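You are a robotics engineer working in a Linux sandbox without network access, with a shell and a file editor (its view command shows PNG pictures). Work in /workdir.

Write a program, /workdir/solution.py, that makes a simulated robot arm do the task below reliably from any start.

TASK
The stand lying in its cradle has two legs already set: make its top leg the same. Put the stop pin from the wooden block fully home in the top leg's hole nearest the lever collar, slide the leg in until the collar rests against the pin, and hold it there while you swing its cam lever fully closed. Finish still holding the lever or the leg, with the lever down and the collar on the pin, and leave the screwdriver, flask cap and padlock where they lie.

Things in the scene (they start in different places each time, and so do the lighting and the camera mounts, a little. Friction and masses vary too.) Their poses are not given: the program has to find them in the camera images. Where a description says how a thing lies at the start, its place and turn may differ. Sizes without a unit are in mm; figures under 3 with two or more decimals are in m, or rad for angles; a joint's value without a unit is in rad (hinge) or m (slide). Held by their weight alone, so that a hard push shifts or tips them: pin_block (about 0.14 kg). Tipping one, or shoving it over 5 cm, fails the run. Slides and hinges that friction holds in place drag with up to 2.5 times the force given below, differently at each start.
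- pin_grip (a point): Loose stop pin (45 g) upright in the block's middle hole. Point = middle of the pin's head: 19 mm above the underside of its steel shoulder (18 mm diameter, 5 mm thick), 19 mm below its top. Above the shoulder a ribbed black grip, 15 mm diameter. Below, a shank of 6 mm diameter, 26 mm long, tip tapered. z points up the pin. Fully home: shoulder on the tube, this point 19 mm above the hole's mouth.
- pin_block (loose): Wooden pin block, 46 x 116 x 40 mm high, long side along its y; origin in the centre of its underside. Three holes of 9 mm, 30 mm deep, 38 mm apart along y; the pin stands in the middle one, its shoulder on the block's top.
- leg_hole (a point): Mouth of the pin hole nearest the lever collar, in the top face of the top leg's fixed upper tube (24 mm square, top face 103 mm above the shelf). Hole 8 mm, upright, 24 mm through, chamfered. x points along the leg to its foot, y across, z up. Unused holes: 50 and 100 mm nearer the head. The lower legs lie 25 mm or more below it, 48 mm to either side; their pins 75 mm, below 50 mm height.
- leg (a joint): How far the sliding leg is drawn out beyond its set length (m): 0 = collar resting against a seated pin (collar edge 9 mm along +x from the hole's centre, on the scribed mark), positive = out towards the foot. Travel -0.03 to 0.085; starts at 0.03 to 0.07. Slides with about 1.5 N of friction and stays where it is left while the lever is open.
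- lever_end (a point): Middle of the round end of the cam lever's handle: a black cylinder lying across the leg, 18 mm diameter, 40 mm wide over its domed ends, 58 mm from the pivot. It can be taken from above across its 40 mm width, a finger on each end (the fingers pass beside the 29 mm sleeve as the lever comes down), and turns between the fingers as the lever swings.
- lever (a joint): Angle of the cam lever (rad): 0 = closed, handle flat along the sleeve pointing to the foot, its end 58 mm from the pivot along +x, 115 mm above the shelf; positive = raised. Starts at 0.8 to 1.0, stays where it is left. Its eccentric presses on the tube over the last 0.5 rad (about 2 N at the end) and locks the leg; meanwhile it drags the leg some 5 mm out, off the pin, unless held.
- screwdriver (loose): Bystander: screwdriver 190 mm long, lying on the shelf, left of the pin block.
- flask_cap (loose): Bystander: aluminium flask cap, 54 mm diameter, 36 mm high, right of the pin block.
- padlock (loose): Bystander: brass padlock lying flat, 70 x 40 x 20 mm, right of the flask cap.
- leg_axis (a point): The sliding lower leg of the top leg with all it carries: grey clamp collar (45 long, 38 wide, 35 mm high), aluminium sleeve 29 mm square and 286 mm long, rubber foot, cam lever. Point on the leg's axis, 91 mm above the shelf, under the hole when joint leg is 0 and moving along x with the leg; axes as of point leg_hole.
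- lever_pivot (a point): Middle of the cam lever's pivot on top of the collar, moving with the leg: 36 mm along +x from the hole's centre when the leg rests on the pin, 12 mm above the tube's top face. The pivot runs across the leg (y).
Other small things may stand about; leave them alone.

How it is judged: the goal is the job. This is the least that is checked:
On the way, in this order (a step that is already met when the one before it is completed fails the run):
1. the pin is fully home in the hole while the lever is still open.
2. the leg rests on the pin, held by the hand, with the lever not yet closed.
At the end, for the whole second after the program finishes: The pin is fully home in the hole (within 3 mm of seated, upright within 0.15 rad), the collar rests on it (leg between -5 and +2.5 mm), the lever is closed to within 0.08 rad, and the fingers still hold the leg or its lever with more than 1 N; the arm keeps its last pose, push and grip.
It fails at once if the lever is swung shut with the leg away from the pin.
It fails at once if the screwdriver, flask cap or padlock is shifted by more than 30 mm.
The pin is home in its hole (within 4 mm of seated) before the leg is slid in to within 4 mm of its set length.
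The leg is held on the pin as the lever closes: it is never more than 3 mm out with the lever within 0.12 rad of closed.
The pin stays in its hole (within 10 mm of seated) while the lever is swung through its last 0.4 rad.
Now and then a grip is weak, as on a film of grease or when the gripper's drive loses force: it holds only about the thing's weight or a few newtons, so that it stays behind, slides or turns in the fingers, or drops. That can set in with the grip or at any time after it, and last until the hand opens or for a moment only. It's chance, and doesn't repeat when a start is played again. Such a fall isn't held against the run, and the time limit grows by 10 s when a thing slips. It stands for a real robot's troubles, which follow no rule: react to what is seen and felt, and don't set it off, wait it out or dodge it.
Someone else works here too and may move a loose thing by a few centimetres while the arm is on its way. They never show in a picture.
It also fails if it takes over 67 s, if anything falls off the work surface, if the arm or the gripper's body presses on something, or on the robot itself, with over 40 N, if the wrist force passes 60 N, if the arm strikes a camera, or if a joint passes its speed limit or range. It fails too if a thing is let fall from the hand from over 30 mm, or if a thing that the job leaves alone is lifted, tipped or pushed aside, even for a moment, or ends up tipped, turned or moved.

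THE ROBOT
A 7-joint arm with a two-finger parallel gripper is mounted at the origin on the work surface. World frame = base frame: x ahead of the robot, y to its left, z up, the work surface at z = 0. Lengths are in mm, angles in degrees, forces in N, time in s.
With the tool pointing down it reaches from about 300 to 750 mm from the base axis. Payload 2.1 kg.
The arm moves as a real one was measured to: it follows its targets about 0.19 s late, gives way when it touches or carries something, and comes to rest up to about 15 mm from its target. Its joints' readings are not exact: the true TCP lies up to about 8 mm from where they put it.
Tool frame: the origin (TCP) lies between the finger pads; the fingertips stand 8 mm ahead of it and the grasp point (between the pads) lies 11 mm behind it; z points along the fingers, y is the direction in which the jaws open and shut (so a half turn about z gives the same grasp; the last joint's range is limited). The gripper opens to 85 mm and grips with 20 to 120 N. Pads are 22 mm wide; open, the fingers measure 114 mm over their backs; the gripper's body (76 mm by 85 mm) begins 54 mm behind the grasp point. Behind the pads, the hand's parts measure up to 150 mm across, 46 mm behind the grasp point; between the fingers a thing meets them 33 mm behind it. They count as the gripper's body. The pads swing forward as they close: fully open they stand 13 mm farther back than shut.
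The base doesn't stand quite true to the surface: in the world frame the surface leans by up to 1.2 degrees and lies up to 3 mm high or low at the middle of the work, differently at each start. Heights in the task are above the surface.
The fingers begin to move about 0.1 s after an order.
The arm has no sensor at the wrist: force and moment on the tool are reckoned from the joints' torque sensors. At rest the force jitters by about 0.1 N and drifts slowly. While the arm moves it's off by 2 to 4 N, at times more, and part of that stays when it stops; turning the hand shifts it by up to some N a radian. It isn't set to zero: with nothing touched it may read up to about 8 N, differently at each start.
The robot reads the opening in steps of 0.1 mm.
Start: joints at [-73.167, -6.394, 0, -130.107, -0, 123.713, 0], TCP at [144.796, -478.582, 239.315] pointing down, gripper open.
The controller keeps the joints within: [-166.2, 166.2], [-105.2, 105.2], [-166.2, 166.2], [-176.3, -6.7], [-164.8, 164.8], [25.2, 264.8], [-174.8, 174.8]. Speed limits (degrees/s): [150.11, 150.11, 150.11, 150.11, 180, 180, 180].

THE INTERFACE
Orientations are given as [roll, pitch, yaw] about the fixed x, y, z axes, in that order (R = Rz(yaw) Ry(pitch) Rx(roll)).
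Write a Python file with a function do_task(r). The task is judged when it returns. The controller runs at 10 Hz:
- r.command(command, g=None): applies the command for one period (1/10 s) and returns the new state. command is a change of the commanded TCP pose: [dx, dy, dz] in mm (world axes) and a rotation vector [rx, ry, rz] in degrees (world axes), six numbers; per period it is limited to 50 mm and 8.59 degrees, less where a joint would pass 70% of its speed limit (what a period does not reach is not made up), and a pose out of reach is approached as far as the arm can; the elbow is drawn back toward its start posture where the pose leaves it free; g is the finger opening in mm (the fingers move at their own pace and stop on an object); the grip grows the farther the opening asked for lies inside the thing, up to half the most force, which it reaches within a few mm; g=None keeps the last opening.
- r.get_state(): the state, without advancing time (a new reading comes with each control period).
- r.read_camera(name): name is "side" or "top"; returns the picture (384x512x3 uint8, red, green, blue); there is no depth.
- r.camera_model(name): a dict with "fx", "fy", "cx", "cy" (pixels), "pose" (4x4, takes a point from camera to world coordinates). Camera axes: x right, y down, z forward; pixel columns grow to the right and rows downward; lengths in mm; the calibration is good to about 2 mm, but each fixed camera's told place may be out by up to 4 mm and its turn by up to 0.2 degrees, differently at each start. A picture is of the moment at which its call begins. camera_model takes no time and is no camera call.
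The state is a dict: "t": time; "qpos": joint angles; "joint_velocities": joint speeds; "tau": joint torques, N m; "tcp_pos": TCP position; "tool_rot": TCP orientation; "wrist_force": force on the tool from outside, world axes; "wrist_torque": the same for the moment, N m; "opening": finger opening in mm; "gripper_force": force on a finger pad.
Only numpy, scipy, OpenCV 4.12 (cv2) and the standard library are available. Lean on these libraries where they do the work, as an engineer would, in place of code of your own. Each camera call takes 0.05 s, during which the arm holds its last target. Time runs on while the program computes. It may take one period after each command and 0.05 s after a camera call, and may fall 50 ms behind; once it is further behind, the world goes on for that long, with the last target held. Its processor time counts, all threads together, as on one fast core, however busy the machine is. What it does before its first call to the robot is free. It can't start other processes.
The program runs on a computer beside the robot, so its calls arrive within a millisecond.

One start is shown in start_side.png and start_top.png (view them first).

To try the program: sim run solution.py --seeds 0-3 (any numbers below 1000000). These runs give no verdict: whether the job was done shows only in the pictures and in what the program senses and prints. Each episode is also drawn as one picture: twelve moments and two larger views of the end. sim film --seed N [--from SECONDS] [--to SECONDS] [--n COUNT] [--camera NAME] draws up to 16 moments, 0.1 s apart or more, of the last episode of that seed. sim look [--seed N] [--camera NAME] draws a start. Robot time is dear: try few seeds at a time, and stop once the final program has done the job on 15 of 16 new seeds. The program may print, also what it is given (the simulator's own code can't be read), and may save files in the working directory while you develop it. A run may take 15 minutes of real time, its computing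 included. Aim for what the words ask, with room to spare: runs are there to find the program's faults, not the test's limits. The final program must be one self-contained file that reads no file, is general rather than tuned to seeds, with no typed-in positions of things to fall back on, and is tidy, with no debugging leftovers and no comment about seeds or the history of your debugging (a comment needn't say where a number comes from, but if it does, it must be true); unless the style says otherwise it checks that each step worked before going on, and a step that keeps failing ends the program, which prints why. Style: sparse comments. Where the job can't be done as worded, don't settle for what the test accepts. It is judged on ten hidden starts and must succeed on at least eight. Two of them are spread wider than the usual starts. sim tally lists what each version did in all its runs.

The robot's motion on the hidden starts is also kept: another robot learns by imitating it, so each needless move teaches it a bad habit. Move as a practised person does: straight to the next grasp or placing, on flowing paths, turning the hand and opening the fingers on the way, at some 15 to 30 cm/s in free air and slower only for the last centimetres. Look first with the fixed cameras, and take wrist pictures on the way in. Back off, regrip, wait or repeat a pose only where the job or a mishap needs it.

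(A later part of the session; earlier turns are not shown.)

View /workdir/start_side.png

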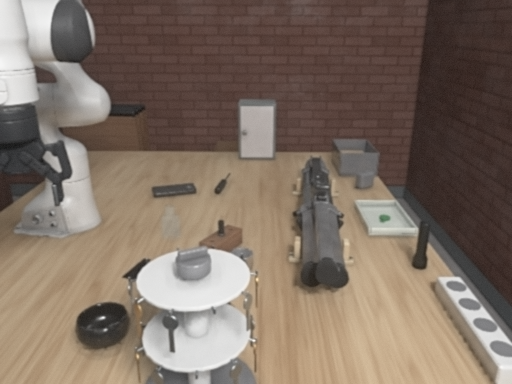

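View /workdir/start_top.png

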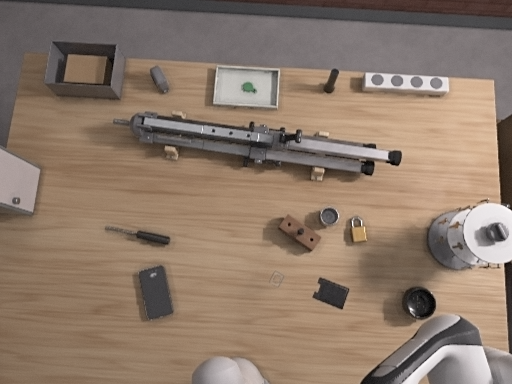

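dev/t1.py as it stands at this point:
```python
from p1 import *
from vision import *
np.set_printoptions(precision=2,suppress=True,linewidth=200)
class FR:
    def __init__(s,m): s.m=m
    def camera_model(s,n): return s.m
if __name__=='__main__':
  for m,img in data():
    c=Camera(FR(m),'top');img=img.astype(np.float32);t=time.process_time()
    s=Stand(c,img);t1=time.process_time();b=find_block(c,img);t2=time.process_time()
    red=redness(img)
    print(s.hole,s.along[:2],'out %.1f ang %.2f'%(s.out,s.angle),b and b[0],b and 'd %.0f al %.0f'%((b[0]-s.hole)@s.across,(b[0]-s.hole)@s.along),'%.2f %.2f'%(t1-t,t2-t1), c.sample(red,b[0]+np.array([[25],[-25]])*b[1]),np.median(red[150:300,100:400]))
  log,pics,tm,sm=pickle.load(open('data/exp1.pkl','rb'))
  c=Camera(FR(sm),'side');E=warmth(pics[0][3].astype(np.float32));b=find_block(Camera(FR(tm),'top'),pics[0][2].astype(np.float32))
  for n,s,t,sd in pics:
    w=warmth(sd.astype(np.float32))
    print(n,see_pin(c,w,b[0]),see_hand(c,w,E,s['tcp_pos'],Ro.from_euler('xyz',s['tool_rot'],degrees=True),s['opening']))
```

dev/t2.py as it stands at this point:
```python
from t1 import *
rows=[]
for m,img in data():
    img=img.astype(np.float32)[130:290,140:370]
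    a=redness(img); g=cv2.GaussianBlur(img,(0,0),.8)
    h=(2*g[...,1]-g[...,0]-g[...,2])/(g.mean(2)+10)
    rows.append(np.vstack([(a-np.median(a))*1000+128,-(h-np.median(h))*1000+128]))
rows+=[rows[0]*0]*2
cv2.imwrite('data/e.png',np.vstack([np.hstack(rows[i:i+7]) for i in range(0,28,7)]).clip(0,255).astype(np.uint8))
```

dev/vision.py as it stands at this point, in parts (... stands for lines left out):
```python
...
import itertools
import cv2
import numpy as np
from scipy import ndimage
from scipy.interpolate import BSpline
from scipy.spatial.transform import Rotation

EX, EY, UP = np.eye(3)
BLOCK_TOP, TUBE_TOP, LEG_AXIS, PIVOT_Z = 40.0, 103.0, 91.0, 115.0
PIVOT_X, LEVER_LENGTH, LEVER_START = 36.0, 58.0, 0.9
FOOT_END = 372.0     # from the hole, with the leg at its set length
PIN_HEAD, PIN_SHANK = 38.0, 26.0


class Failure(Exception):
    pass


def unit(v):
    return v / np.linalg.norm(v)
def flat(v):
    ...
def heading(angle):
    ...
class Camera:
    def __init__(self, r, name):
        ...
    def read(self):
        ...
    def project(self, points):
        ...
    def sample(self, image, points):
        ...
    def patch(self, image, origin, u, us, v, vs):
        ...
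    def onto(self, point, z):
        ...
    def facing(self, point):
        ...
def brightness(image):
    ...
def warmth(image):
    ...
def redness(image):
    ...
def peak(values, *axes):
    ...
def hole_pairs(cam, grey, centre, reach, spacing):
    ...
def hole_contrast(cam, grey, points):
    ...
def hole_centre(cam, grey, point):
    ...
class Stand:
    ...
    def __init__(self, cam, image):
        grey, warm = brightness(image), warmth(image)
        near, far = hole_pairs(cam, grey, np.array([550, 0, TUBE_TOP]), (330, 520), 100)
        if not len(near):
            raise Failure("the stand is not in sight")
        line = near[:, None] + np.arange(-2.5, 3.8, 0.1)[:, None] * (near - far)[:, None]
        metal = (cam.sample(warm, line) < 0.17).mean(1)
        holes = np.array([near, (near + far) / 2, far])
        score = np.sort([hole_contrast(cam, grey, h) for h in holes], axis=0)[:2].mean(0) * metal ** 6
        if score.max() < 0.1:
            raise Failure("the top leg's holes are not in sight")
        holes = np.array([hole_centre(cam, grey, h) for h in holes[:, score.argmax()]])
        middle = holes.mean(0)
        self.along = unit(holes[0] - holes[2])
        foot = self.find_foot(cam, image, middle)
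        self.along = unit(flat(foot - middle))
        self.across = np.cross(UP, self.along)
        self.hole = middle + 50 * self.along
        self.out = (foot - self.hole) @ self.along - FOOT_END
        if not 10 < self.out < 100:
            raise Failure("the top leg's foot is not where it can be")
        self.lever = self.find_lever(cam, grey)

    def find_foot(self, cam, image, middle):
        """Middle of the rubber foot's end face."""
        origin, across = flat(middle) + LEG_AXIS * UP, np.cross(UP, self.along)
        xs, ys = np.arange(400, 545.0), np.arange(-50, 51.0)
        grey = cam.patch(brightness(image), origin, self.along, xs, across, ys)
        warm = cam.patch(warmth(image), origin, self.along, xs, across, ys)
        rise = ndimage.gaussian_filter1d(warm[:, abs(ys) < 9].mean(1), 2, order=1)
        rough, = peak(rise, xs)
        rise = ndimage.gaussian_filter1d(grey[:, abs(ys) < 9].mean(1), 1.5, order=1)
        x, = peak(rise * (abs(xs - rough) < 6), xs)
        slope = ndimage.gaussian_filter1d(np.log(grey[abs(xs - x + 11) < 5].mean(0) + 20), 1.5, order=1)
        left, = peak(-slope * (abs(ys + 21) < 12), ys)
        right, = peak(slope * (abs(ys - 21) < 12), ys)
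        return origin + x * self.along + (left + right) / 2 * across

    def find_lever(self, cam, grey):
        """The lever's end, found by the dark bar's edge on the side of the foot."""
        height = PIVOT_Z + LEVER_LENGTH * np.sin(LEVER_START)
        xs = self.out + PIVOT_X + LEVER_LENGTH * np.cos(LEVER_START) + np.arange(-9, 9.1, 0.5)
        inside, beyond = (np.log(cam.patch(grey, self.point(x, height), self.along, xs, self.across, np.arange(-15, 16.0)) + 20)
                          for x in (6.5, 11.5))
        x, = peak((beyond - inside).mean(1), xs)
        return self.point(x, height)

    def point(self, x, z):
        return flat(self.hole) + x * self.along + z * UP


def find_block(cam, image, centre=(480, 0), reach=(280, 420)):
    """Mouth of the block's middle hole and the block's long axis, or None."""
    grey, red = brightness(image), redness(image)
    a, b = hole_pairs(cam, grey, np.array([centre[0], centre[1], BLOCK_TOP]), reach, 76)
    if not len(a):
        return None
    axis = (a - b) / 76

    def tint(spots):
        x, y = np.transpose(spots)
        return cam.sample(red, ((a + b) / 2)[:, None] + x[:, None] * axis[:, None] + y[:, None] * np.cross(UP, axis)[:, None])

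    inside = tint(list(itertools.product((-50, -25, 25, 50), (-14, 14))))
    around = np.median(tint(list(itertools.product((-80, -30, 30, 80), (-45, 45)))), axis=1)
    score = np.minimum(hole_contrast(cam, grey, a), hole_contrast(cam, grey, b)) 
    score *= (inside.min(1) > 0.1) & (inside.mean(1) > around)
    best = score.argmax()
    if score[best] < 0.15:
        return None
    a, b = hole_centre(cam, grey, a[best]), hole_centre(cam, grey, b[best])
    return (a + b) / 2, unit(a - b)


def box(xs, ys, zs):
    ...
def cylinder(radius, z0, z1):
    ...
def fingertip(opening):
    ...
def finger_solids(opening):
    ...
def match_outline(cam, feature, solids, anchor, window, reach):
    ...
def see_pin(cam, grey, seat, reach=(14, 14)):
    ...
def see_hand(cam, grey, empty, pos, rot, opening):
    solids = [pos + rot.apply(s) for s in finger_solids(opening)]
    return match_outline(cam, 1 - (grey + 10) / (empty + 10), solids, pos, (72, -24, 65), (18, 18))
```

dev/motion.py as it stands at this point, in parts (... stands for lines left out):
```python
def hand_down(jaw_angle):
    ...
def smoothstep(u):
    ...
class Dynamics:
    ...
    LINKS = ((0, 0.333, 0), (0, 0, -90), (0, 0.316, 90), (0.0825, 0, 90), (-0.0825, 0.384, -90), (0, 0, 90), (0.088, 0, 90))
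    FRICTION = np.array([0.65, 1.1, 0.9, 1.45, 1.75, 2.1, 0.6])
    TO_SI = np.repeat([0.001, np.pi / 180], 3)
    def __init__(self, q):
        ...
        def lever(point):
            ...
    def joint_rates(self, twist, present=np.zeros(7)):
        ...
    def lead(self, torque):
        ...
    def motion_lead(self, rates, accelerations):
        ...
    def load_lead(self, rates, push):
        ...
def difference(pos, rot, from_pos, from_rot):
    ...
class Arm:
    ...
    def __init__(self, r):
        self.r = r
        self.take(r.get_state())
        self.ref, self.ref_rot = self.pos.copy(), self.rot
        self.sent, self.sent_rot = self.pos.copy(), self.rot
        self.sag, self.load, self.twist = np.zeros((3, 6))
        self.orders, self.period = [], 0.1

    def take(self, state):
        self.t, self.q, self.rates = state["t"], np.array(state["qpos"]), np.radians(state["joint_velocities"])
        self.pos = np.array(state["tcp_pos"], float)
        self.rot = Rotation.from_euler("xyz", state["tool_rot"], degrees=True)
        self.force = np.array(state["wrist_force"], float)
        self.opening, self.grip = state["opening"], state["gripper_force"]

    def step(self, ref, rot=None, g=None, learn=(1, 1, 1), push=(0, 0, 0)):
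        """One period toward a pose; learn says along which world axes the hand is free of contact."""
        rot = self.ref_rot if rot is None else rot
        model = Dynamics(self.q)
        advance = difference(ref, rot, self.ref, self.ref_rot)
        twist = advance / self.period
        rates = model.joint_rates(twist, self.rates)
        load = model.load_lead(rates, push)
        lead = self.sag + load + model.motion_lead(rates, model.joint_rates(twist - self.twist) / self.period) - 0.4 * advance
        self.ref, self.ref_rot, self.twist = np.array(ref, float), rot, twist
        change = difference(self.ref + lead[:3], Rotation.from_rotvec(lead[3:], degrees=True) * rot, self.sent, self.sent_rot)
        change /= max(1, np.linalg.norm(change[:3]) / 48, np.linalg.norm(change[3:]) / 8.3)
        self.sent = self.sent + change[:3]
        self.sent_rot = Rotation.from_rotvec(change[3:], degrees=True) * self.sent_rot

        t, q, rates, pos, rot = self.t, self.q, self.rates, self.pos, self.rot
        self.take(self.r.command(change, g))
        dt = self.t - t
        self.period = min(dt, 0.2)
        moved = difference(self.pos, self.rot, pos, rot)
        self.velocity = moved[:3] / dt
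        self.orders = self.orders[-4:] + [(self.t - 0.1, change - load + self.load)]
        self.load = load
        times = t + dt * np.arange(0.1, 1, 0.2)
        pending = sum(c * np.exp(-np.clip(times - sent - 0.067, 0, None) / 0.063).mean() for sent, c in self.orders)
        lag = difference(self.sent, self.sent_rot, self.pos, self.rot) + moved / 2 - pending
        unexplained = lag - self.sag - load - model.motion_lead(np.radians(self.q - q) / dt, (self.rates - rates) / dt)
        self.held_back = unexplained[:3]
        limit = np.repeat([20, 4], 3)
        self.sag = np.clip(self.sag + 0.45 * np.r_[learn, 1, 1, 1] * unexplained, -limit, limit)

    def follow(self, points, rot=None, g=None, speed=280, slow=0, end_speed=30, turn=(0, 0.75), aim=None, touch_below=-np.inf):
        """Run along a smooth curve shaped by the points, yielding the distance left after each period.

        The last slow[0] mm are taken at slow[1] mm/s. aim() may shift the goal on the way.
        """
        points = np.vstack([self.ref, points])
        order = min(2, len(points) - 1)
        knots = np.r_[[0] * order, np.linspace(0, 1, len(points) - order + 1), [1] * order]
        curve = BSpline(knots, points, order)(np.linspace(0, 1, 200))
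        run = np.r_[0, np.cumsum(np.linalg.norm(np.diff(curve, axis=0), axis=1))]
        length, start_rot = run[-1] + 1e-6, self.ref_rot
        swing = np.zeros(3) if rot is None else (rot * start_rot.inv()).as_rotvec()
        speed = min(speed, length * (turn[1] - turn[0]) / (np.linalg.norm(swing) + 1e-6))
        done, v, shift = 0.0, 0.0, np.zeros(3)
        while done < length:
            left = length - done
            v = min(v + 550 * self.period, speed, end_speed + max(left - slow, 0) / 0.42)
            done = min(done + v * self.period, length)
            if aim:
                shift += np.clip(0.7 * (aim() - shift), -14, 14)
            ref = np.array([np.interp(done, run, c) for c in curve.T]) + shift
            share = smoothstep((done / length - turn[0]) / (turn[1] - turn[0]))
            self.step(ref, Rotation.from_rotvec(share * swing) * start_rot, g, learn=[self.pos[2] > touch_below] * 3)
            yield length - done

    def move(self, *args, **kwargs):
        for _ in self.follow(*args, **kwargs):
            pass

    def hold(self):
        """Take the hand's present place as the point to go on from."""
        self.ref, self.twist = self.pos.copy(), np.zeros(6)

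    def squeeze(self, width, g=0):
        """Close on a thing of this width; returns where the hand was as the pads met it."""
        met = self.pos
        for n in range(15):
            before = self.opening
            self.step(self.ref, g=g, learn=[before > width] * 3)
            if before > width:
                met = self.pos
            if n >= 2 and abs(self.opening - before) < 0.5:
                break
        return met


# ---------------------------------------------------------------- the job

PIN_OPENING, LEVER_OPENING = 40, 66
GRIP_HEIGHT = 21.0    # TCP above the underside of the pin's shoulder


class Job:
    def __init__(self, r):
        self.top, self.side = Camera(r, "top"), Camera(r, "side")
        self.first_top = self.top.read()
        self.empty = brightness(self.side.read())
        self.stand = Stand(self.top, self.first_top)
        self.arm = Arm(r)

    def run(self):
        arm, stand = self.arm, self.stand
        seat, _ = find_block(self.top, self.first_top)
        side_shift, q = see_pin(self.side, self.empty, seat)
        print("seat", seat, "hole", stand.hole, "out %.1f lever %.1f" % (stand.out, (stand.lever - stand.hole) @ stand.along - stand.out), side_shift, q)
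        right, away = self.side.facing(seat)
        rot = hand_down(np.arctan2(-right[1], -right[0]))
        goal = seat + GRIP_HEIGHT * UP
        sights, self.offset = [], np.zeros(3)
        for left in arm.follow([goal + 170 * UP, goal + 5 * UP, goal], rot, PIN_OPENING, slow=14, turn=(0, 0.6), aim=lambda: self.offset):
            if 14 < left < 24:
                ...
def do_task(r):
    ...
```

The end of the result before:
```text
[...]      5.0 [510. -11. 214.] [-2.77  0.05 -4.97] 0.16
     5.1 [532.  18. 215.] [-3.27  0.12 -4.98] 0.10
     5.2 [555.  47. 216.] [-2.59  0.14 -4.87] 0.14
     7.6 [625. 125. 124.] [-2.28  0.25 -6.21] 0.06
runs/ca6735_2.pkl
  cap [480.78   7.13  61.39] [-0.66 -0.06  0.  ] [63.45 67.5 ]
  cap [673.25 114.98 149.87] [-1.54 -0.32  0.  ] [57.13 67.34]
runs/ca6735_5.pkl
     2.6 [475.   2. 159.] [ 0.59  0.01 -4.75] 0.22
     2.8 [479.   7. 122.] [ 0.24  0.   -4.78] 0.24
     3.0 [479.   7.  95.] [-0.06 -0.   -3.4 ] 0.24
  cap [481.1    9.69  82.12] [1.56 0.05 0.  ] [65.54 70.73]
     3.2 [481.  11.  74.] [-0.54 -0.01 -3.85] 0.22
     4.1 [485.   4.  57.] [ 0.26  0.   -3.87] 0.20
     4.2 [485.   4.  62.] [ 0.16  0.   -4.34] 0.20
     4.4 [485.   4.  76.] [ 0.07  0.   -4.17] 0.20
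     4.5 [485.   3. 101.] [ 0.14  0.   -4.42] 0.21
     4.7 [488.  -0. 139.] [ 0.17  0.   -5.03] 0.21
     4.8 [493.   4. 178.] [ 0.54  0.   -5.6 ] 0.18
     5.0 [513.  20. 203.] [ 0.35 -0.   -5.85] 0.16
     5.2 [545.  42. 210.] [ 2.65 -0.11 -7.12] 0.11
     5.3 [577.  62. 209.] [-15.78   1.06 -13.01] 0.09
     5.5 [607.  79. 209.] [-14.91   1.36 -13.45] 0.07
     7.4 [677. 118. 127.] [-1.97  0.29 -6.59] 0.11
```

```bash
cd /workdir/dev; cat > t5.py <<'E'
from t1 import *
rows=[]
for f in ('86337a_6','73b089_7','66f688_8'):
    log,tm,sm=pickle.load(open(f'runs/{f}.pkl','rb'));side=Camera(FR(sm),'side')
    pics=[e for e in log if e[0]=='pic' and e[1]=='side'];row=[]
    k=[i for i,e in enumerate(pics) if e[3]['opening']<20][0]
    for e in (pics[k],pics[k+3],pics[-3],pics[-2],pics[-1]):
        p=e[3]['tcp_pos'];row.append(side.patch(e[2].astype(np.float32),p,UP,np.arange(70,-70,-.35),side.facing(p)[0],np.arange(-65,65,.35)))
    rows.append(np.hstack(row))
cv2.imwrite('data/e.png',(255*(np.vstack(rows).clip(0,255)/200)**.8).clip(0,255).astype(np.uint8)[...,::-1])
E
python3 t5.py
```

View /workdir/data/e.png

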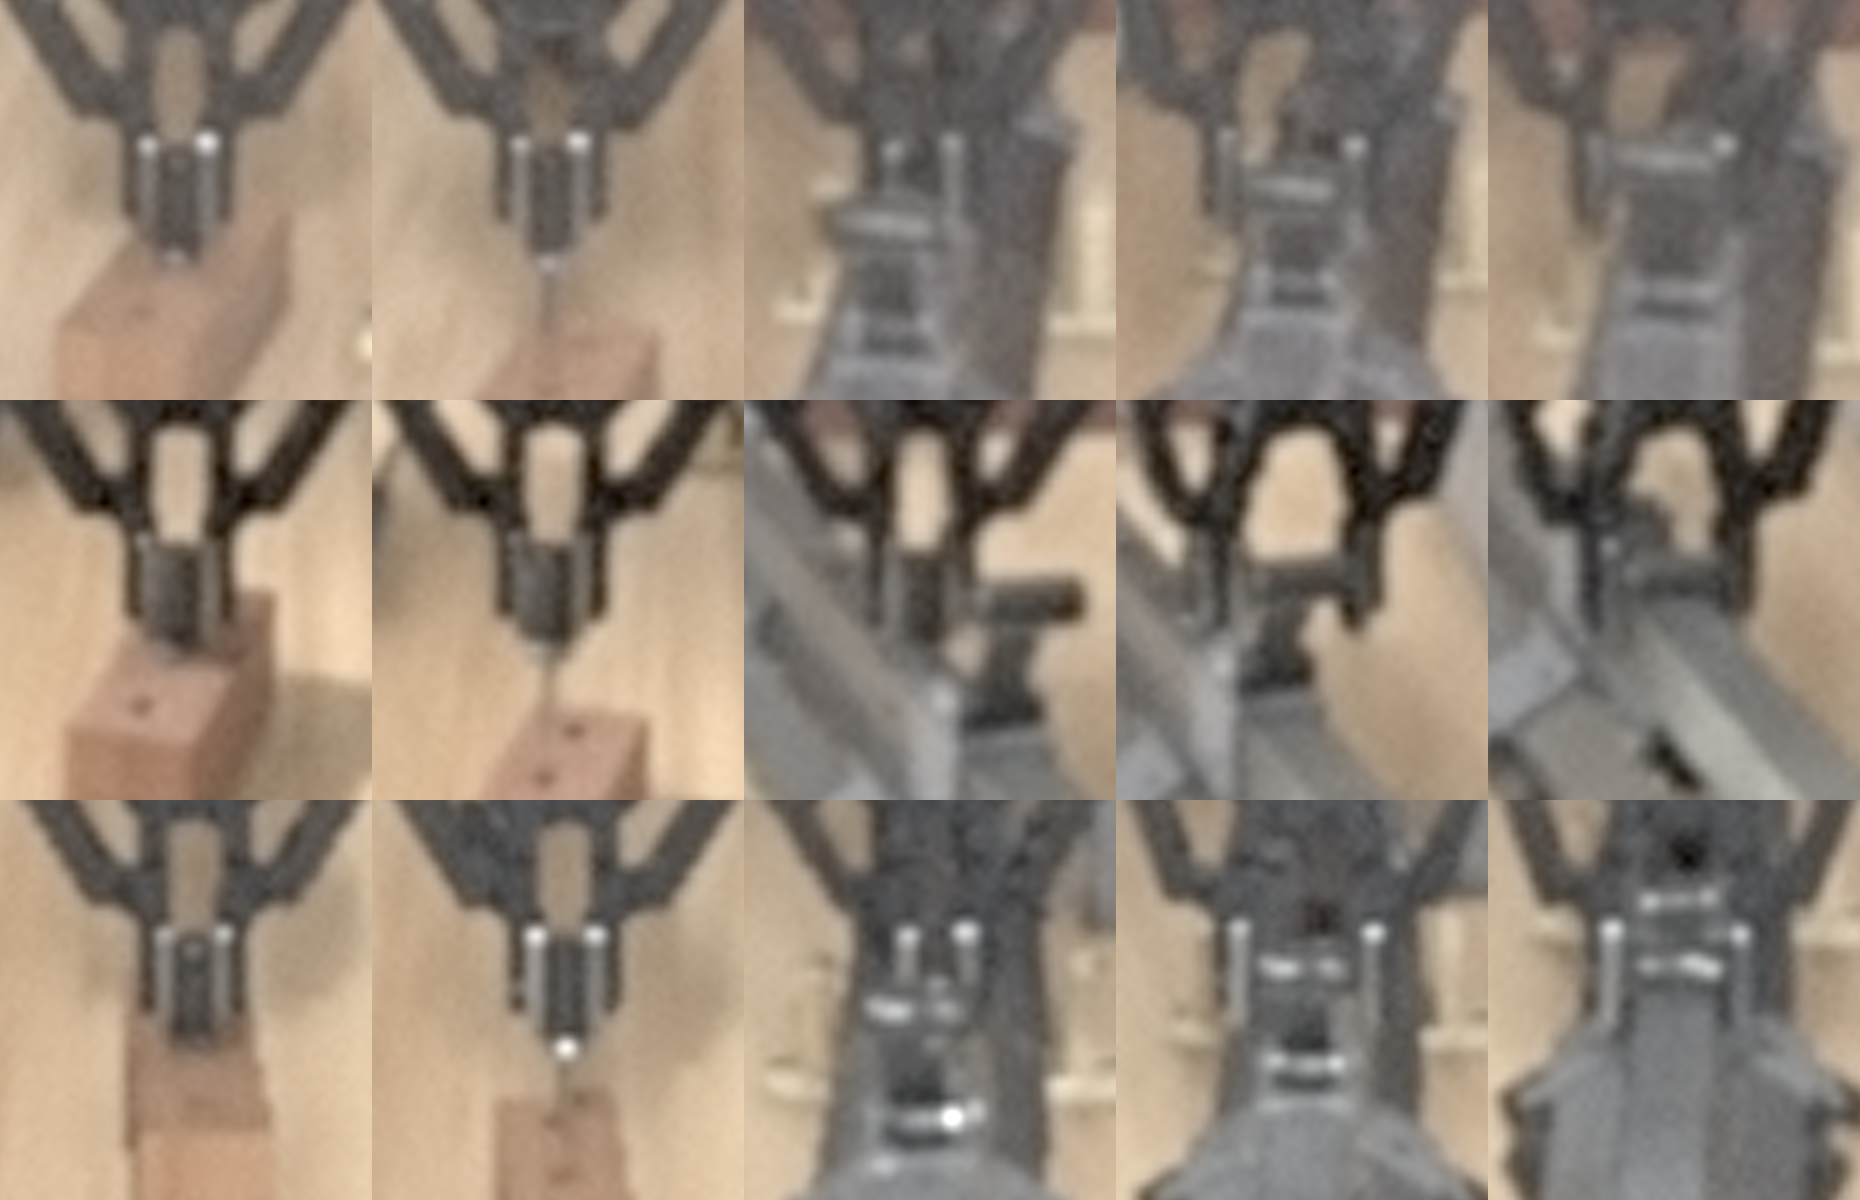

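```bash
cd /workdir/dev; python3 - <<'E'
s=open('vision.py').read()
a=s.index("    def find_foot(");b=s.index("    def find_lever")
s=s[:a]+'''    def find_foot(self, cam, image, start):
        """Middle of the rubber foot's end face, looked for along the leg from a point on it."""
        origin = flat(start) + LEG_AXIS * UP
        xs, ys = np.arange(320, 500.0), np.arange(-50, 51.0)
        grey, warm = (cam.patch(f(image), origin, self.along, xs, np.cross(UP, self.along), ys) for f in (brightness, warmth))
        rough, = peak(ndimage.gaussian_filter1d(warm[:, abs(ys) < 9].mean(1), 2, order=1), xs)
        x, = peak(ndimage.gaussian_filter1d(grey[:, abs(ys) < 9].mean(1), 1.5, order=1) * (abs(xs - rough) < 6), xs)
        slope = ndimage.gaussian_filter1d(np.log(grey[abs(xs - x + 11) < 12].mean(0) + 20), 1.5, order=1)
        left, = peak(-slope * (abs(ys + 21) < 12), ys)
        right, = peak(slope * (abs(ys - 21) < 12), ys)
        return origin + x * self.along + (left + right) / 2 * np.cross(UP, self.along)

    def drawn_out(self, cam, image):
        return (self.find_foot(cam, image, self.hole) - self.hole) @ self.along - FOOT_END

'''.replace("< 12].mean","< 5].mean")+s[b:]
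s=s.replace("foot = self.find_foot(cam, image, middle)","foot = self.find_foot(cam, image, holes[0])").replace("self.out = (foot - self.hole) @ self.along - FOOT_END","self.out = self.drawn_out(cam, image)")
s=s.replace('''"""Mouth of the block's middle hole and the block's long axis, or None."""''','''"""Mouth of the block's middle hole, or None."""''').replace("    return (a + b) / 2, unit(a - b)","    return (a + b) / 2").replace("hole_contrast(cam, grey, b)) \n","hole_contrast(cam, grey, b))\n").replace("score[best] < 0.15","score[best] < 0.28")
s+='''

def see_wrist(cam, grey, pos, rot):
    """Level shift of the round dark cap on top of the wrist from where the joints put it."""
    steps = np.arange(-16, 16.1, 1.0)
    centres = pos + rot.apply(-WRIST_CAP * UP) + steps[:, None, None] * EX + steps[:, None] * EY
    ring = np.array([heading(a) for a in np.arange(36) * np.pi / 18])
    inside, outside = (np.log(cam.sample(grey, centres[:, :, None] + radius * ring) + 20) for radius in (30, 36))
    fit = np.clip(outside - inside, 0, 0.8).mean(2)
    return np.array(peak(fit, steps, steps) + [0]), fit.max()


class PinWatch:
    """Follows the pin standing in its block in the side camera's pictures."""

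    def __init__(self, cam, image, seat):
        self.cam, self.seat = cam, seat
        self.shift, self.contrast = see_pin(cam, brightness(image), seat)
        self.look = self.view(image, 0, 0)

    def view(self, image, wide, high):
        right, _ = self.cam.facing(self.seat)
        return self.cam.patch(image, self.seat + self.shift, UP, np.arange(-36 - high, 41.0 + high, 2),
                              right, np.arange(-30 - wide, 31.0 + wide, 2))

    def find(self, image):
        """Where the pin stands now, or None if it is not to be seen."""
        fit = cv2.matchTemplate(self.view(image, 70, 32), self.look, cv2.TM_CCOEFF_NORMED)
        z, x = peak(fit, np.arange(-32, 33, 2), np.arange(-70, 71, 2))
        rough = self.seat + self.shift + x * self.cam.facing(self.seat)[0] + z * UP
        shift, contrast = see_pin(self.cam, brightness(image), rough, (7, 7))
        if fit.max() < 0.55 or contrast < 0.45 * self.contrast:
            return None
        return self.cam.onto(rough + shift - self.shift, BLOCK_TOP)
'''
s=s.replace("PIN_HEAD, PIN_SHANK = 38.0, 26.0\n","PIN_HEAD, PIN_SHANK = 38.0, 26.0\nWRIST_CAP = 341.0    # behind the TCP\n")
open('vision.py','w').write(s)

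s=open('motion.py').read()
a=s.index("    def follow(")
s=s[:a]+'''    def follow(self, points, rot=None, g=None, speed=280, slow=0, end_speed=30, turn=(0, 0.75), aim=None,
               touch_below=-np.inf):
        """Run along a smooth curve shaped by the points, yielding the distance left after each period.

        The last `slow` mm are taken at end_speed, the hand turns over the share `turn` of the way,
        and aim() may shift the goal meanwhile.
        """
        v = np.linalg.norm(self.twist[:3])
        points = np.vstack([self.ref] + [self.ref + 0.15 * self.twist[:3]] * int(v > 60) + list(points))
        order = min(2, len(points) - 1)
        knots = np.r_[[0] * order, np.linspace(0, 1, len(points) - order + 1), [1] * order]
        curve = BSpline(knots, points, order)(np.linspace(0, 1, 200))
        run = np.r_[0, np.cumsum(np.linalg.norm(np.diff(curve, axis=0), axis=1))]
        length, start_rot = run[-1] + 1e-6, self.ref_rot
        swing = np.zeros(3) if rot is None else (rot * start_rot.inv()).as_rotvec()
        speed = min(speed, 0.9 * length * (turn[1] - turn[0]) / (np.linalg.norm(swing) + 1e-6))
        done, shift = 0.0, np.zeros(3)
        while done < length:
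            v = min(v + 550 * self.period, speed, end_speed + max(length - done - slow, 0) / 0.42)
            done = min(done + v * self.period, length)
            if aim:
                shift += np.clip(0.7 * (aim() - shift), -8, 8)
            ref = np.array([np.interp(done, run, c) for c in curve.T]) + shift
            share = smoothstep((done / length - turn[0]) / (turn[1] - turn[0]))
            self.step(ref, Rotation.from_rotvec(share * swing) * start_rot, g, learn=self.pos[2] > touch_below)
            yield length - done

    def move(self, *args, **kwargs):
        for _ in self.follow(*args, **kwargs):
            pass

    def hold(self):
        """Take the hand's present place as the point to go on from."""
        self.ref, self.twist = self.pos.copy(), np.zeros(6)

    def squeeze(self, width, g):
        """Close on a thing of this width; returns where the hand was as the pads met it."""
        met = self.pos
        for n in range(15):
            before = self.opening
            self.step(self.ref, g=g, learn=before > width)
            if before > width:
                met = self.pos
            if n >= 1 and abs(self.opening - before) < 1.5:
                break
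        return met

    def let_go(self, g, until):
        """Open the fingers to g, going on once they have passed `until`."""
        for _ in range(10):
            self.step(self.ref, g=g, learn=False)
            if self.opening > until:
                break
'''
s=s.replace("learn=(1, 1, 1)","learn=True").replace("np.r_[learn, 1, 1, 1]","np.repeat([learn, True], 3)").replace("learn says along which world axes the hand is free of contact.","the sag is only learnt while the hand touches nothing.")
s=s.replace("self.orders, self.period = [], 0.1","self.velocity, self.held_back = np.zeros((2, 3))\n        self.orders, self.period = [], 0.1")
open('motion.py','w').write(s)
E
cat > job.py <<'E'


# ---------------------------------------------------------------- the job

PIN_OPENING, LEVER_OPENING, LEVER_GRIP = 40, 66, 37
GRIP_HEIGHT = 21.0    # TCP above the underside of the pin's shoulder
LEVER_DEPTH = 9.0     # TCP below the middle of the lever's end
FIRM = 15.0           # pad force of a sound grip
HOLDING = 11.0        # force that keeps the collar on the pin


class Job:
    def __init__(self, r):
        self.top, self.side = Camera(r, "top"), Camera(r, "side")
        self.first_top, first_side = self.top.read(), self.side.read()
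        self.empty = brightness(first_side)
        self.stand = Stand(self.top, self.first_top)
        seat = find_block(self.top, self.first_top)
        if seat is None:
            raise Failure("the pin block is not in sight")
        self.watch, self.seat = PinWatch(self.side, first_side, seat), seat
        self.offset = np.zeros(3)    # from a place as the top camera gives it to the joints' reading there
        self.arm = Arm(r)
        st = self.stand; print("seat", seat, "hole", st.hole, "out %.1f lever %.1f" % (st.out, (st.lever - st.hole) @ st.along - st.out), self.watch.shift)  #D

    def run(self):
        for _ in range(4):
            if self.take_pin() and self.insert_pin():
                break
            self.find_pin_again()
        else:
            raise Failure("the pin could not be brought to its hole")
        self.set_leg()

    # ---- the pin

    def pin_grasp(self):
        """Jaws square to the side camera's view, or as near to that as the stand leaves room for."""
        right, _ = self.side.facing(self.seat)
        square = np.arctan2(-right[1], -right[0])
        hand = np.vstack(finger_solids(PIN_OPENING))
        goal = self.seat + GRIP_HEIGHT * UP
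        options = [hand_down(square + np.radians(turn)) for turn in sorted(range(-75, 76, 5), key=abs)]
        return max(options, key=lambda rot: min(self.stand.clearance(goal + rot.apply(hand)), 7))

    def approach_pin(self):
        """Bring the open fingers round the pin, steering by both cameras. False if the block moved meanwhile."""
        arm, start = self.arm, self.offset
        goal = self.seat + GRIP_HEIGHT * UP + start
        height = np.clip(arm.ref[2] - goal[2] + 0.3 * np.linalg.norm(flat(arm.ref - goal)), 70, 170)
        _, away = self.side.facing(self.seat)
        ray = (self.seat - self.side.pos) / ((self.seat - self.side.pos) @ away)
        sights, depth = [], None
        for left in arm.follow([goal + height * UP, goal + 5 * UP, goal], self.pin_grasp(), PIN_OPENING,
                               slow=14, turn=(0, 0.6), aim=lambda: self.offset - start):
            if left < 75 and depth is None:
                shift, fit = see_wrist(self.top, brightness(self.top.read()), arm.pos, arm.rot)
                depth = shift @ away if fit > 0.25 else -start @ away
                print("cap", shift, "%.2f" % fit)  #D
            elif left > 14:
                image = self.side.read()
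                seat = self.watch.find(image) if left > 30 else None
                if left > 30 and seat is None: print("pin unseen", left)  #D
                if seat is not None and np.linalg.norm(seat - self.seat) > 6:
                    self.note_move(image, seat)
                    print("MOVED at", left, arm.t, self.seat, seat)  #D
                    return False
                if left < 140:
                    shift, fit = see_hand(self.side, brightness(image), self.empty, arm.pos, arm.rot, arm.opening)
                    if fit > 0.1:
                        sights.append(shift)
            if sights:
                self.offset = self.watch.shift - np.median(sights[-4:], axis=0) - (-start @ away if depth is None else depth) * ray
        print("offset", self.offset, np.array(sights).T[[0, 2]].tolist() and np.array(sights).T[0], np.array(sights).T[2])  #D
        return True

    def note_move(self, side_image, seat):
        seen = find_block(self.top, self.top.read(), seat, (90, 90))
        self.seat = seat
        if seen is not None and np.linalg.norm(seen - seat) < 15:
            self.watch, self.seat = PinWatch(self.side, side_image, seen), seen

    def take_pin(self):
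        arm = self.arm
        if not any(self.approach_pin() for _ in range(4)):
            raise Failure("the pin block does not stay still")
        for _ in range(3):
            met = arm.squeeze(16, 0)
            print("gripped", met - self.seat - self.offset - GRIP_HEIGHT * UP, arm.opening, arm.grip)  #D
            if not 11 < arm.opening < 18:
                return False
            if arm.grip > FIRM:
                break
            arm.let_go(26, 22)
        # Along the jaws the pin has come to the hand; across them it stays where it stood.
        jaws = arm.rot.apply(EY)
        miss = met - (self.seat + GRIP_HEIGHT * UP + self.offset)
        self.carry = GRIP_HEIGHT * UP + self.offset + miss - (miss @ jaws) * jaws
        return True

    def insert_pin(self):
        """Carry the pin over and put it home. False if it is lost on the way."""
        arm, stand = self.arm, self.stand
        home = stand.hole + self.carry
        mouth = home[2] + PIN_SHANK
        way = np.linspace(flat(arm.ref), flat(home), 30)
        high = mouth + (90 if np.linalg.norm(way - flat(stand.lever), axis=1).min() < 45 else 65)
        path = [arm.ref + 40 * UP, flat(arm.ref) + high * UP, flat(home) + high * UP, flat(home) + (mouth + 45) * UP, home - 25 * UP]
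        tr = []  #D
        for left in arm.follow(path, speed=250, slow=67, end_speed=35, touch_below=mouth + 3):
            if arm.grip < FIRM: print("WEAK pin", arm.t, left, arm.opening, arm.grip)  #D
            if arm.opening < 10:
                return False
            if left < 70: tr.append(np.r_[arm.pos - home, arm.force[2]])  #D
            if left < 80 and self.stopped(-UP, 9):
                break
        print(np.array(tr).T)  #D
        if arm.pos[2] - home[2] > 12 and not self.feel_for_hole(home):
            return False
        self.offset = self.offset + arm.pos - home
        print("INSERTED", arm.pos - home, "delta", stand.hole - self.seat)  #D
        return True

    def stopped(self, direction, lag):
        return self.arm.held_back @ direction > lag and self.arm.velocity @ direction < 8

    def feel_for_hole(self, home):
        """Slide the pin's tip over the tube in a widening spiral until it drops in, then press it home."""
        arm, stand = self.arm, self.stand
        arm.hold()
        centre, top, angle, track = arm.pos.copy(), arm.pos[2], 0.0, []
        print("SEARCH", centre - home)  #D
        while True:
            radius = 2.5 + 0.45 * angle
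            if radius > 12:
                raise Failure("the pin does not find its hole")
            angle += 2.6 / radius
            spot = centre + radius * np.cos(angle) * stand.along + min(radius, 8) * np.sin(angle) * stand.across
            arm.step(flat(spot) + arm.pos[2] * UP, learn=False, push=-5 * UP)
            track.append(arm.pos[:2])
            print("   s", spot - home, arm.pos - home, arm.force, arm.opening, arm.grip)  #D
            if arm.opening < 10:
                return False
            if arm.pos[2] < top - 4:
                self.press_down()
                if arm.pos[2] < max(home[2] + 12, top - 20):
                    return True
                top = arm.pos[2]
            elif angle > 3 * np.pi and np.ptp(track, axis=0).max() < 5:
                return True    # held fast on all sides: it was in the hole already, sitting low in the fingers

    def press_down(self):
        arm = self.arm
        arm.hold()
        for _ in arm.follow([arm.pos - 50 * UP], speed=40, touch_below=np.inf):
            if self.stopped(-UP, 9):
                break

    def find_pin_again(self):
        arm = self.arm
        print("LOST", arm.t, arm.pos - self.seat, arm.opening)  #D
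        arm.move([arm.ref + 0.2 * arm.twist[:3] + 10 * UP], g=PIN_OPENING)
        seat = self.watch.find(self.side.read())
        if seat is None:
            arm.move([arm.ref + 60 * UP, np.array([330, -330, 260])])  #D
            self.top.read(), self.side.read()  #D
            raise Failure("the pin is lost")
        if np.linalg.norm(seat - self.seat) > 3:
            self.seat = seat

    # ---- the leg and its lever

    def set_leg(self):
        arm, stand = self.arm, self.stand
        rot = hand_down(np.arctan2(-stand.across[1], -stand.across[0]))
        turn = (rot * arm.rot.inv()).magnitude()
        arm.hold()
        arm.let_go(LEVER_OPENING, 22)
        self.lever = stand.lever + self.offset - LEVER_DEPTH * UP    # the TCP's place for holding the lever's end
        self.closed_z = PIVOT_Z + self.offset[2] - LEVER_DEPTH
        self.out = stand.out
        if turn < 0.5:
            arm.move([arm.ref + 25 * UP, self.lever + 8 * UP - 35 * stand.along, self.lever], rot, speed=170, slow=4)
        else:
            arm.move([arm.ref + 80 * UP, self.lever + 60 * UP, self.lever], rot, speed=170, slow=4)
        for _ in range(5):
            if self.grip_lever() and self.slide_in() and self.swing_shut():
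                return
            self.return_to_lever()
        raise Failure("the lever keeps slipping from the fingers")

    def grip_lever(self):
        arm = self.arm
        arm.squeeze(41, LEVER_GRIP)
        if arm.grip < 25:
            arm.squeeze(41, LEVER_GRIP - 1.5)
        print("lever", arm.opening, arm.grip, arm.pos - self.lever)  #D
        return arm.grip > FIRM and arm.opening > 35

    def slide_in(self):
        """Push the leg in by its lever until the pin stops it. False if the grip gives way."""
        arm, stand = self.arm, self.stand
        arm.hold()
        start, rise = arm.pos.copy(), np.clip((arm.pos[2] - self.closed_z) / LEVER_LENGTH, 0.1, 0.85)
        down = rise / np.sqrt(1 - rise ** 2) * UP    # with this, the push runs through the pivot and the lever keeps its angle
        x, v = 0.0, 0.0
        tr = []  #D
        while not self.stopped(-stand.along, 10):
            v = min(v + 35, 110, 35 + max(self.out - 4 - x, 0) / 0.35)
            x += v * 0.1
            resisted = np.clip(-arm.held_back @ stand.along, 0, 15)
            arm.step(start - x * stand.along, learn=False, push=-2 * stand.along - (2 + 0.4 * resisted) * down)
            gone = (start - arm.pos) @ stand.along
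            tr.append([gone, arm.pos[2] - start[2], arm.force @ stand.along, resisted])  #D
            if arm.grip < FIRM or gone > self.out + 14 or x > self.out + 60:
                print("SLIDE FAIL", np.array(tr).T, arm.grip)  #D
                return False
        arm.hold()
        out = stand.drawn_out(self.top, self.top.read())
        print(np.array(tr).T, "out", self.out, out)  #D
        if out > 5:
            return False
        self.lever, self.out = arm.pos.copy(), out
        return True

    def swing_shut(self):
        """Press the lever down while pushing the leg on to the pin. False if the grip gives way."""
        arm, stand = self.arm, self.stand
        angle = np.arcsin(np.clip((arm.pos[2] - self.closed_z) / LEVER_LENGTH, 0, 0.95))
        start, reached, v = arm.pos.copy(), 0.0, 0.0
        pivot = start - LEVER_LENGTH * (np.cos(angle) * stand.along + np.sin(angle) * UP)
        tr = []  #D
        for _ in range(50):
            v = min(v + 0.025, 0.07)
            angle = max(angle - v, -0.35)
            ref = pivot + LEVER_LENGTH * (np.cos(max(angle, 0)) * stand.along + np.sin(angle) * UP)
            arm.step(ref, learn=False, push=-HOLDING * stand.along - 10 * UP)
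            x = (arm.pos - start) @ stand.along
            reached = max(reached, x)
            p = arm.pos - pivot; tr.append([p @ stand.along, p[2], np.hypot(p @ stand.along, p[2]), arm.force @ stand.along, arm.force[2]])  #D
            if arm.grip < FIRM or x < reached - 2 or np.linalg.norm(arm.pos - pivot) < LEVER_LENGTH - 6:
                print("SWING FAIL", np.array(tr).T, arm.grip)  #D
                return False
            self.lever = arm.pos.copy()
            if angle < -0.1 and arm.velocity[2] > -5:
                break
        print(np.array(tr).T)  #D
        if abs(arm.pos[2] - self.closed_z) > 7:
            return False
        arm.hold()
        for push in (0.5, 0.2, 0.2):
            arm.step(arm.ref, learn=False, push=-push * 10 * (stand.along + UP))
        out = stand.drawn_out(self.top, self.top.read())
        print("END z %.1f out %.1f -> %.1f grip %.1f" % (arm.pos[2] - self.closed_z, self.out, out, arm.grip))  #D
        return arm.grip > FIRM

    def return_to_lever(self):
        """After a slip: open, see where the leg has got to, and put the fingers round the lever's end again."""
        arm, stand = self.arm, self.stand
        arm.hold()
        arm.let_go(56, 48)
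        out = stand.drawn_out(self.top, self.top.read())
        print("REGRIP out", self.out, out)  #D
        if out < -8:
            raise Failure("the leg went past its set length: the pin is not in its hole")
        self.lever, self.out = self.lever + (out - self.out) * stand.along, out
        if np.linalg.norm(self.lever - arm.pos) > 2:
            arm.move([self.lever], speed=80, slow=4)


def do_task(r):
    try:
        Job(r).run()
    except Failure as why:
        print("Stopped:", why)
E
python3 - <<'E'
s=open('vision.py').read()
s=s.replace('''    def point(self, x, z):''','''    def clearance(self, points):
        """Least sideways gap between the points and the stand."""
        x, y, z = (points - self.hole) @ self.along, (points - self.hole) @ self.across, points[:, 2]
        by_lever = abs(x - (self.lever - self.hole) @ self.along + 15) < 50
        width = np.select([z < 50, z < 80, z < 112, by_lever & (z < 180)], [75, 48, 19, 20], -100)
        return (abs(y) - width).min()

    def point(self, x, z):''')
s=s.replace('''    return match_outline(cam, 1 - (grey + 10) / (empty + 10), solids, pos, (72, -24, 65), (18, 18))''','''    shift, fit = match_outline(cam, 1 - (grey + 10) / (empty + 10), solids, pos, (72, -24, 65), (18, 18))
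    return shift + 3 * UP, fit    # the modelled outline fits a little low''')
open('vision.py','w').write(s)
E
cat > ../build.sh <<'E'
cd /workdir; cat dev/vision.py dev/motion.py dev/job.py > dev/all.py; cat dev/all.py dev/rec.py > dev/try.py; grep -v '#D$' dev/all.py > solution.py
E
cd ..; sh build.sh; sim run dev/try.py --seeds 4-7
```

```text
seed 4: ran (14.36 s, 0.06 s of it while the program computed)
  peaks (forces smoothed over 0.04 s; joint_speed as a share of its limit): {'wrist_N': 18.51, 'joint_speed': 0.29}
  printed:
    seat [437.9 -98.   40. ] hole [618.5 123.2 103. ] out 52.1 lever 64.7 [1.5 0.1 1.7]
    cap [-1.8  2.3  0. ] 0.75
    offset [ 3.3 -2.3  3.9] [-1.4 -1.1 -1.3 -2.3 -2.2] [-1.6 -1.2 -1.  -1.1 -0.8]
    gripped [-0.9 -0.2 -0.6] 13.104 58.40733289718628
    [[-3.  -1.7 -0.9 -0.4 -0.1  0.   0.1  0.5  1.2  1.1  1.2  1.3  1.4  1.4  1.5  2.   2.2]
     [-1.5 -1.6 -1.5 -1.2 -0.9 -0.7 -0.5 -0.3  0.3  1.3  1.4  1.2  1.3  1.3  1.3  1.3  1.3]
     [44.6 41.1 38.8 36.7 33.8 30.1 26.3 24.  23.  19.4 14.5  9.6  5.4  1.7 -1.5 -1.5 -1.5]
     [-1.4 -0.9  2.7  2.2 -0.1  1.7  0.4  4.7  0.6  0.3  0.8 -0.9  0.9  0.1 17.2  6.8  7.3]]
    INSERTED [ 2.2  1.3 -1.5] delta [180.6 221.2  63. ]
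    lever 36.512 50.58683588189979 [0.2 0.1 0.6]
    [[ 0.   1.3  6.7 16.4 28.2 38.  43.9 47.3 50.1 53.5 56.7 57.7 58.5]
     [ 0.  -0.1 -0.1 -0.2 -0.2 -0.2 -0.2 -0.2 -0.3 -0.3  0.   0.9  1.2]
     [ 1.5  3.7  3.3  4.5  4.7  3.   2.7  1.9  2.5  3.6  6.6  3.9  7.4]
     [ 0.   0.4  2.3  2.3  2.9  2.9  2.1  2.7  2.7  2.5  2.   6.3  7.3]] out 52.10096997767681 -4.873896807432288
    [[32.8 32.8 33.8 36.4 39.4 41.6 43.5 45.2 47.2 49.5 51.8 53.8 55.  55.5 55.4 55.4]
     [47.7 47.5 46.8 44.9 42.3 40.2 38.1 36.  33.3 29.3 24.2 18.6 12.6  6.6  1.8  2.3]
     [57.9 57.7 57.7 57.8 57.9 57.9 57.8 57.8 57.7 57.5 57.2 56.9 56.5 55.9 55.4 55.4]
     [ 8.6  8.   6.5  5.7  4.7  5.3  5.   5.4  5.9  5.4  5.5  5.9  4.7  5.2  5.7  6.2]
     [ 7.1 11.1 11.2 11.9 12.4 12.7 13.2 13.4 11.8 10.2 10.3  9.5  6.8  6.7 22.1 15.9]]
    END z 3.2 out -4.9 -> -4.8 grip 33.5
    END runs/86337a_10.pkl 13.0083
seed 5: ran (14.27 s, 0.07 s of it while the program computed)
  peaks (forces smoothed over 0.04 s; joint_speed as a share of its limit): {'wrist_N': 15.75, 'joint_speed': 0.3}
  printed:
    seat [438.  -90.6  40. ] hole [618.7 207.  103. ] out 29.6 lever 75.6 [-1.  -0.1 -0.9]
    cap [-0.7  1.9  0. ] 0.74
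    offset [ 2.1 -1.8 -3.6] [-2.6 -3.1 -2.4 -2.9 -3.4] [2.3 3.  3.2 4.1 4.1]
    gripped [-0.5 -0.1 -0.5] 13.216000000000001 58.39761793613434
    [[-1.8 -0.8 -0.6 -0.4 -0.2  0.3  0.3  0.2  0.2  0.3  0.5  0.6  1.1  1.5  1.5]
     [-1.6 -1.9 -1.5 -1.  -0.7  0.   0.4  0.5  0.6  0.6  0.6  0.6  0.7  0.8  0.7]
     [45.5 42.4 39.7 36.9 33.4 29.8 26.2 22.4 18.7 15.2 11.8  8.4  6.7  6.7  6.6]
     [ 0.   0.8  1.2  2.2 -0.2  0.4  0.2  0.1  0.3  0.1  0.9 -0.1  6.   8.6 10.1]]
    INSERTED [1.5 0.7 6.6] delta [180.7 297.6  63. ]
    lever 37.744 36.79645601660013 [-0.3  0.2  0.5]
    [[ 0.   1.3  6.1 13.6 19.8 23.1 25.3 28.3 32.1 35.4 35.9]
     [-0.   0.2  0.7  0.9  1.1  1.1  1.1  1.1  1.2  1.4  1.9]
     [ 0.9  5.8  7.2  6.2  6.2  6.6  4.6  7.   6.5 11.8  8.8]
     [ 0.   0.   3.1  3.1  4.1  5.1  5.9  5.6  5.4  5.3  9. ]] out 29.638412356376648 -4.390178203582764
    [[32.4 32.7 34.3 37.2 40.  42.2 44.2 46.2 48.3 50.2 51.9 53.2 54.  54.4 54.4 54.4 54.4]
     [48.  47.6 46.3 43.6 40.6 37.9 35.1 32.  28.2 23.9 19.2 14.3  9.3  4.3 -0.5 -0.3 -0.4]
     [57.9 57.8 57.6 57.4 57.  56.8 56.5 56.2 55.9 55.6 55.4 55.1 54.8 54.6 54.4 54.4 54.4]
     [11.1 10.6 10.5  7.9  5.6  7.4  6.2  7.8  7.5  7.5  7.8 10.3  6.1  8.6 10.3  8.7  8.8]
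     [ 7.5  8.9 10.3 10.3  9.8  8.3  9.9  9.5  8.5  7.6  8.2  6.2  7.   4.5 18.2 13.3 14. ]]
    END z 0.4 out -4.4 -> -4.3 grip 37.4
    END runs/59a288_9.pkl 12.9167
seed 6: ran (14.65 s, 0.05 s of it while the program computed)
  peaks (forces smoothed over 0.04 s; joint_speed as a share of its limit): {'wrist_N': 19.92, 'joint_speed': 0.39}
  printed:
    seat [534.6  43.6  40. ] hole [669.8  65.5 103. ] out 70.5 lever 68.7 [-0.8  0.   5. ]
    cap [-0.8  2.1  0. ] 0.68
    offset [ 1.8 -2.1  1.9] [-2.2 -2.3 -2.7 -2.6 -2.8] [2.  2.2 4.3 3.9 3.9]
    gripped [ 0.4 -0.3 -0.4] 13.216000000000001 58.40322196483612
    [[-2.5 -1.3 -0.4  0.2  0.8  1.   0.9  0.7  0.7  0.6  0.5  0.5  0.6  0.6  1.6  1.8  1.9]
     [-0.2 -0.8 -1.6 -2.2 -1.8 -0.9 -0.1  0.2  0.1 -0.1 -0.2 -0.2 -0.1 -0.1  0.1  0.1  0.1]
     [42.9 39.6 37.4 35.1 31.9 28.3 24.4 20.7 17.1 13.6 10.1  6.7  3.2 -0.3 -0.2 -0.3 -0.4]
     [ 1.2  2.6  1.   0.7  0.9  0.1  1.   0.5  1.6  2.   1.8  2.2  2.  22.1  5.7  8.4 11.7]]
    INSERTED [ 1.9  0.1 -0.4] delta [135.3  22.   63. ]
    lever 37.744 37.13569600135088 [-0.9  0.2  2.2]
    [[ 0.   1.5  7.4 17.4 29.3 40.6 50.4 58.  63.1 66.4 69.3 71.2 71.7 72.3]
     [-0.  -0.1 -0.2 -0.6 -0.8 -0.8 -0.8 -0.8 -0.8 -0.7 -0.8 -0.3 -0.   0.2]
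     [-2.3 -2.2  2.5  2.6  1.5  0.2  0.6  1.6  1.   1.1  1.9  4.6  5.3  7.3]
     [ 0.   0.3  1.7  1.1  1.8  2.2  3.2  2.6  1.9  2.2  3.   2.5  8.3  9.1]] out 70.54410412907606 -1.647219181060791
    [[31.9 32.1 33.  35.5 39.  42.  45.1 48.2 51.  53.2 54.8 55.8 56.3 56.3 56.2 56.2 56.2]
     [48.3 48.2 47.5 45.5 42.4 39.  35.1 30.3 24.9 19.3 13.8  8.4  2.8 -1.2 -0.8 -0.9 -1.1]
     [57.9 57.9 57.8 57.7 57.6 57.3 57.1 57.  56.8 56.6 56.5 56.4 56.3 56.3 56.2 56.2 56.2]
     [ 8.3  6.6  6.1  3.8  5.   3.9  3.3  6.6  6.3  6.3  5.9  5.4  6.7  6.   5.9  5.6  5.3]
     [10.2 11.7 10.8 14.3 13.2 13.  12.4 10.2 10.5  9.8 10.5  8.2  6.1 16.9 12.2 13.5 16.8]]
    END z -0.2 out -1.6 -> -1.6 grip 38.0
    END runs/fae5d1_12.pkl 13.3
seed 7: ran (14.07 s, 0.07 s of it while the program computed)
  peaks (forces smoothed over 0.04 s; joint_speed as a share of its limit): {'wrist_N': 17.26, 'joint_speed': 0.36}
  printed:
    seat [473.8  74.3  40. ] hole [625.6 143.2 103. ] out 41.5 lever 63.1 [-3.  -0.   3.9]
    cap [-2.8  0.5  0. ] 0.72
    offset [ 3.5 -0.5  2. ] [-5.9 -6.5 -6.4 -6.5 -6.6] [0.2 0.3 1.9 2.1 2.3]
    gripped [-0.1 -0.1 -0.2] 13.104 58.40733468532562
    [[-2.4 -1.2 -0.5  0.1  0.5  0.8  0.6  0.5  0.4  0.3  0.3  0.3  0.6  0.8  0.8]
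     [-1.2 -1.9 -1.9 -1.7 -0.9 -0.1 -0.9 -0.8 -0.7 -0.6 -0.6 -0.5 -0.5 -0.7 -0.7]
     [42.3 39.5 37.5 35.4 32.4 28.9 25.2 21.4 17.6 13.9 10.5  7.1  4.3  4.3  4.2]
     [ 0.1  1.7  2.5  2.9  2.1  3.8  0.6  1.9  1.8  0.6  2.1  1.2  6.5 10.8 12.8]]
    INSERTED [ 0.8 -0.7  4.2] delta [151.8  68.9  63. ]
    lever 37.744 37.08904456347227 [-1.6  0.2  0. ]
    [[ 0.   1.4  6.3 15.4 24.8 30.4 33.  35.4 38.8 42.8 45.8 46.5]
     [-0.   0.1  0.8  1.1  1.3  1.4  1.4  1.4  1.5  1.5  2.1  2.4]
     [ 1.1  6.8  7.8  6.1  5.7  6.3  5.9  5.8  7.   4.8  7.4  9.4]
     [ 0.   0.7  2.2  3.5  4.1  4.7  6.7  6.5  6.4  5.6  6.1 10.6]] out 41.54179143905645 -2.5704442858695415
    [[31.8 31.9 32.9 35.7 39.3 42.1 44.6 47.2 50.  52.6 54.9 56.7 58.  58.9 59.2 59.1 59.1]
     [48.3 48.1 47.5 45.6 42.8 40.2 37.5 34.2 30.2 25.6 20.8 15.8 10.6  5.4 -0.  -4.2 -3.8]
     [57.8 57.7 57.8 57.9 58.1 58.2 58.2 58.3 58.4 58.6 58.7 58.8 59.  59.1 59.2 59.3 59.2]
     [11.1  9.2  6.7  8.7  8.   8.1 10.4  8.4  9.8 10.6  8.4  9.9 10.2  9.5 10.  12.1 11.2]
     [ 9.2 11.9 11.  12.1 12.6 12.3 10.8  9.1 11.3 10.1  8.5  9.   7.1  6.5  5.7 18.7 14.2]]
    END z -3.1 out -2.6 -> -2.6 grip 37.3
    END runs/f17ca4_11.pkl 12.7167
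seed 4 drawn, picture: /workdir/pics/film_16_4.png
seed 5 drawn, picture: /workdir/pics/film_16_5.png
seed 6 drawn, picture: /workdir/pics/film_16_6.png
seed 7 drawn, picture: /workdir/pics/film_16_7.png
4 run
```

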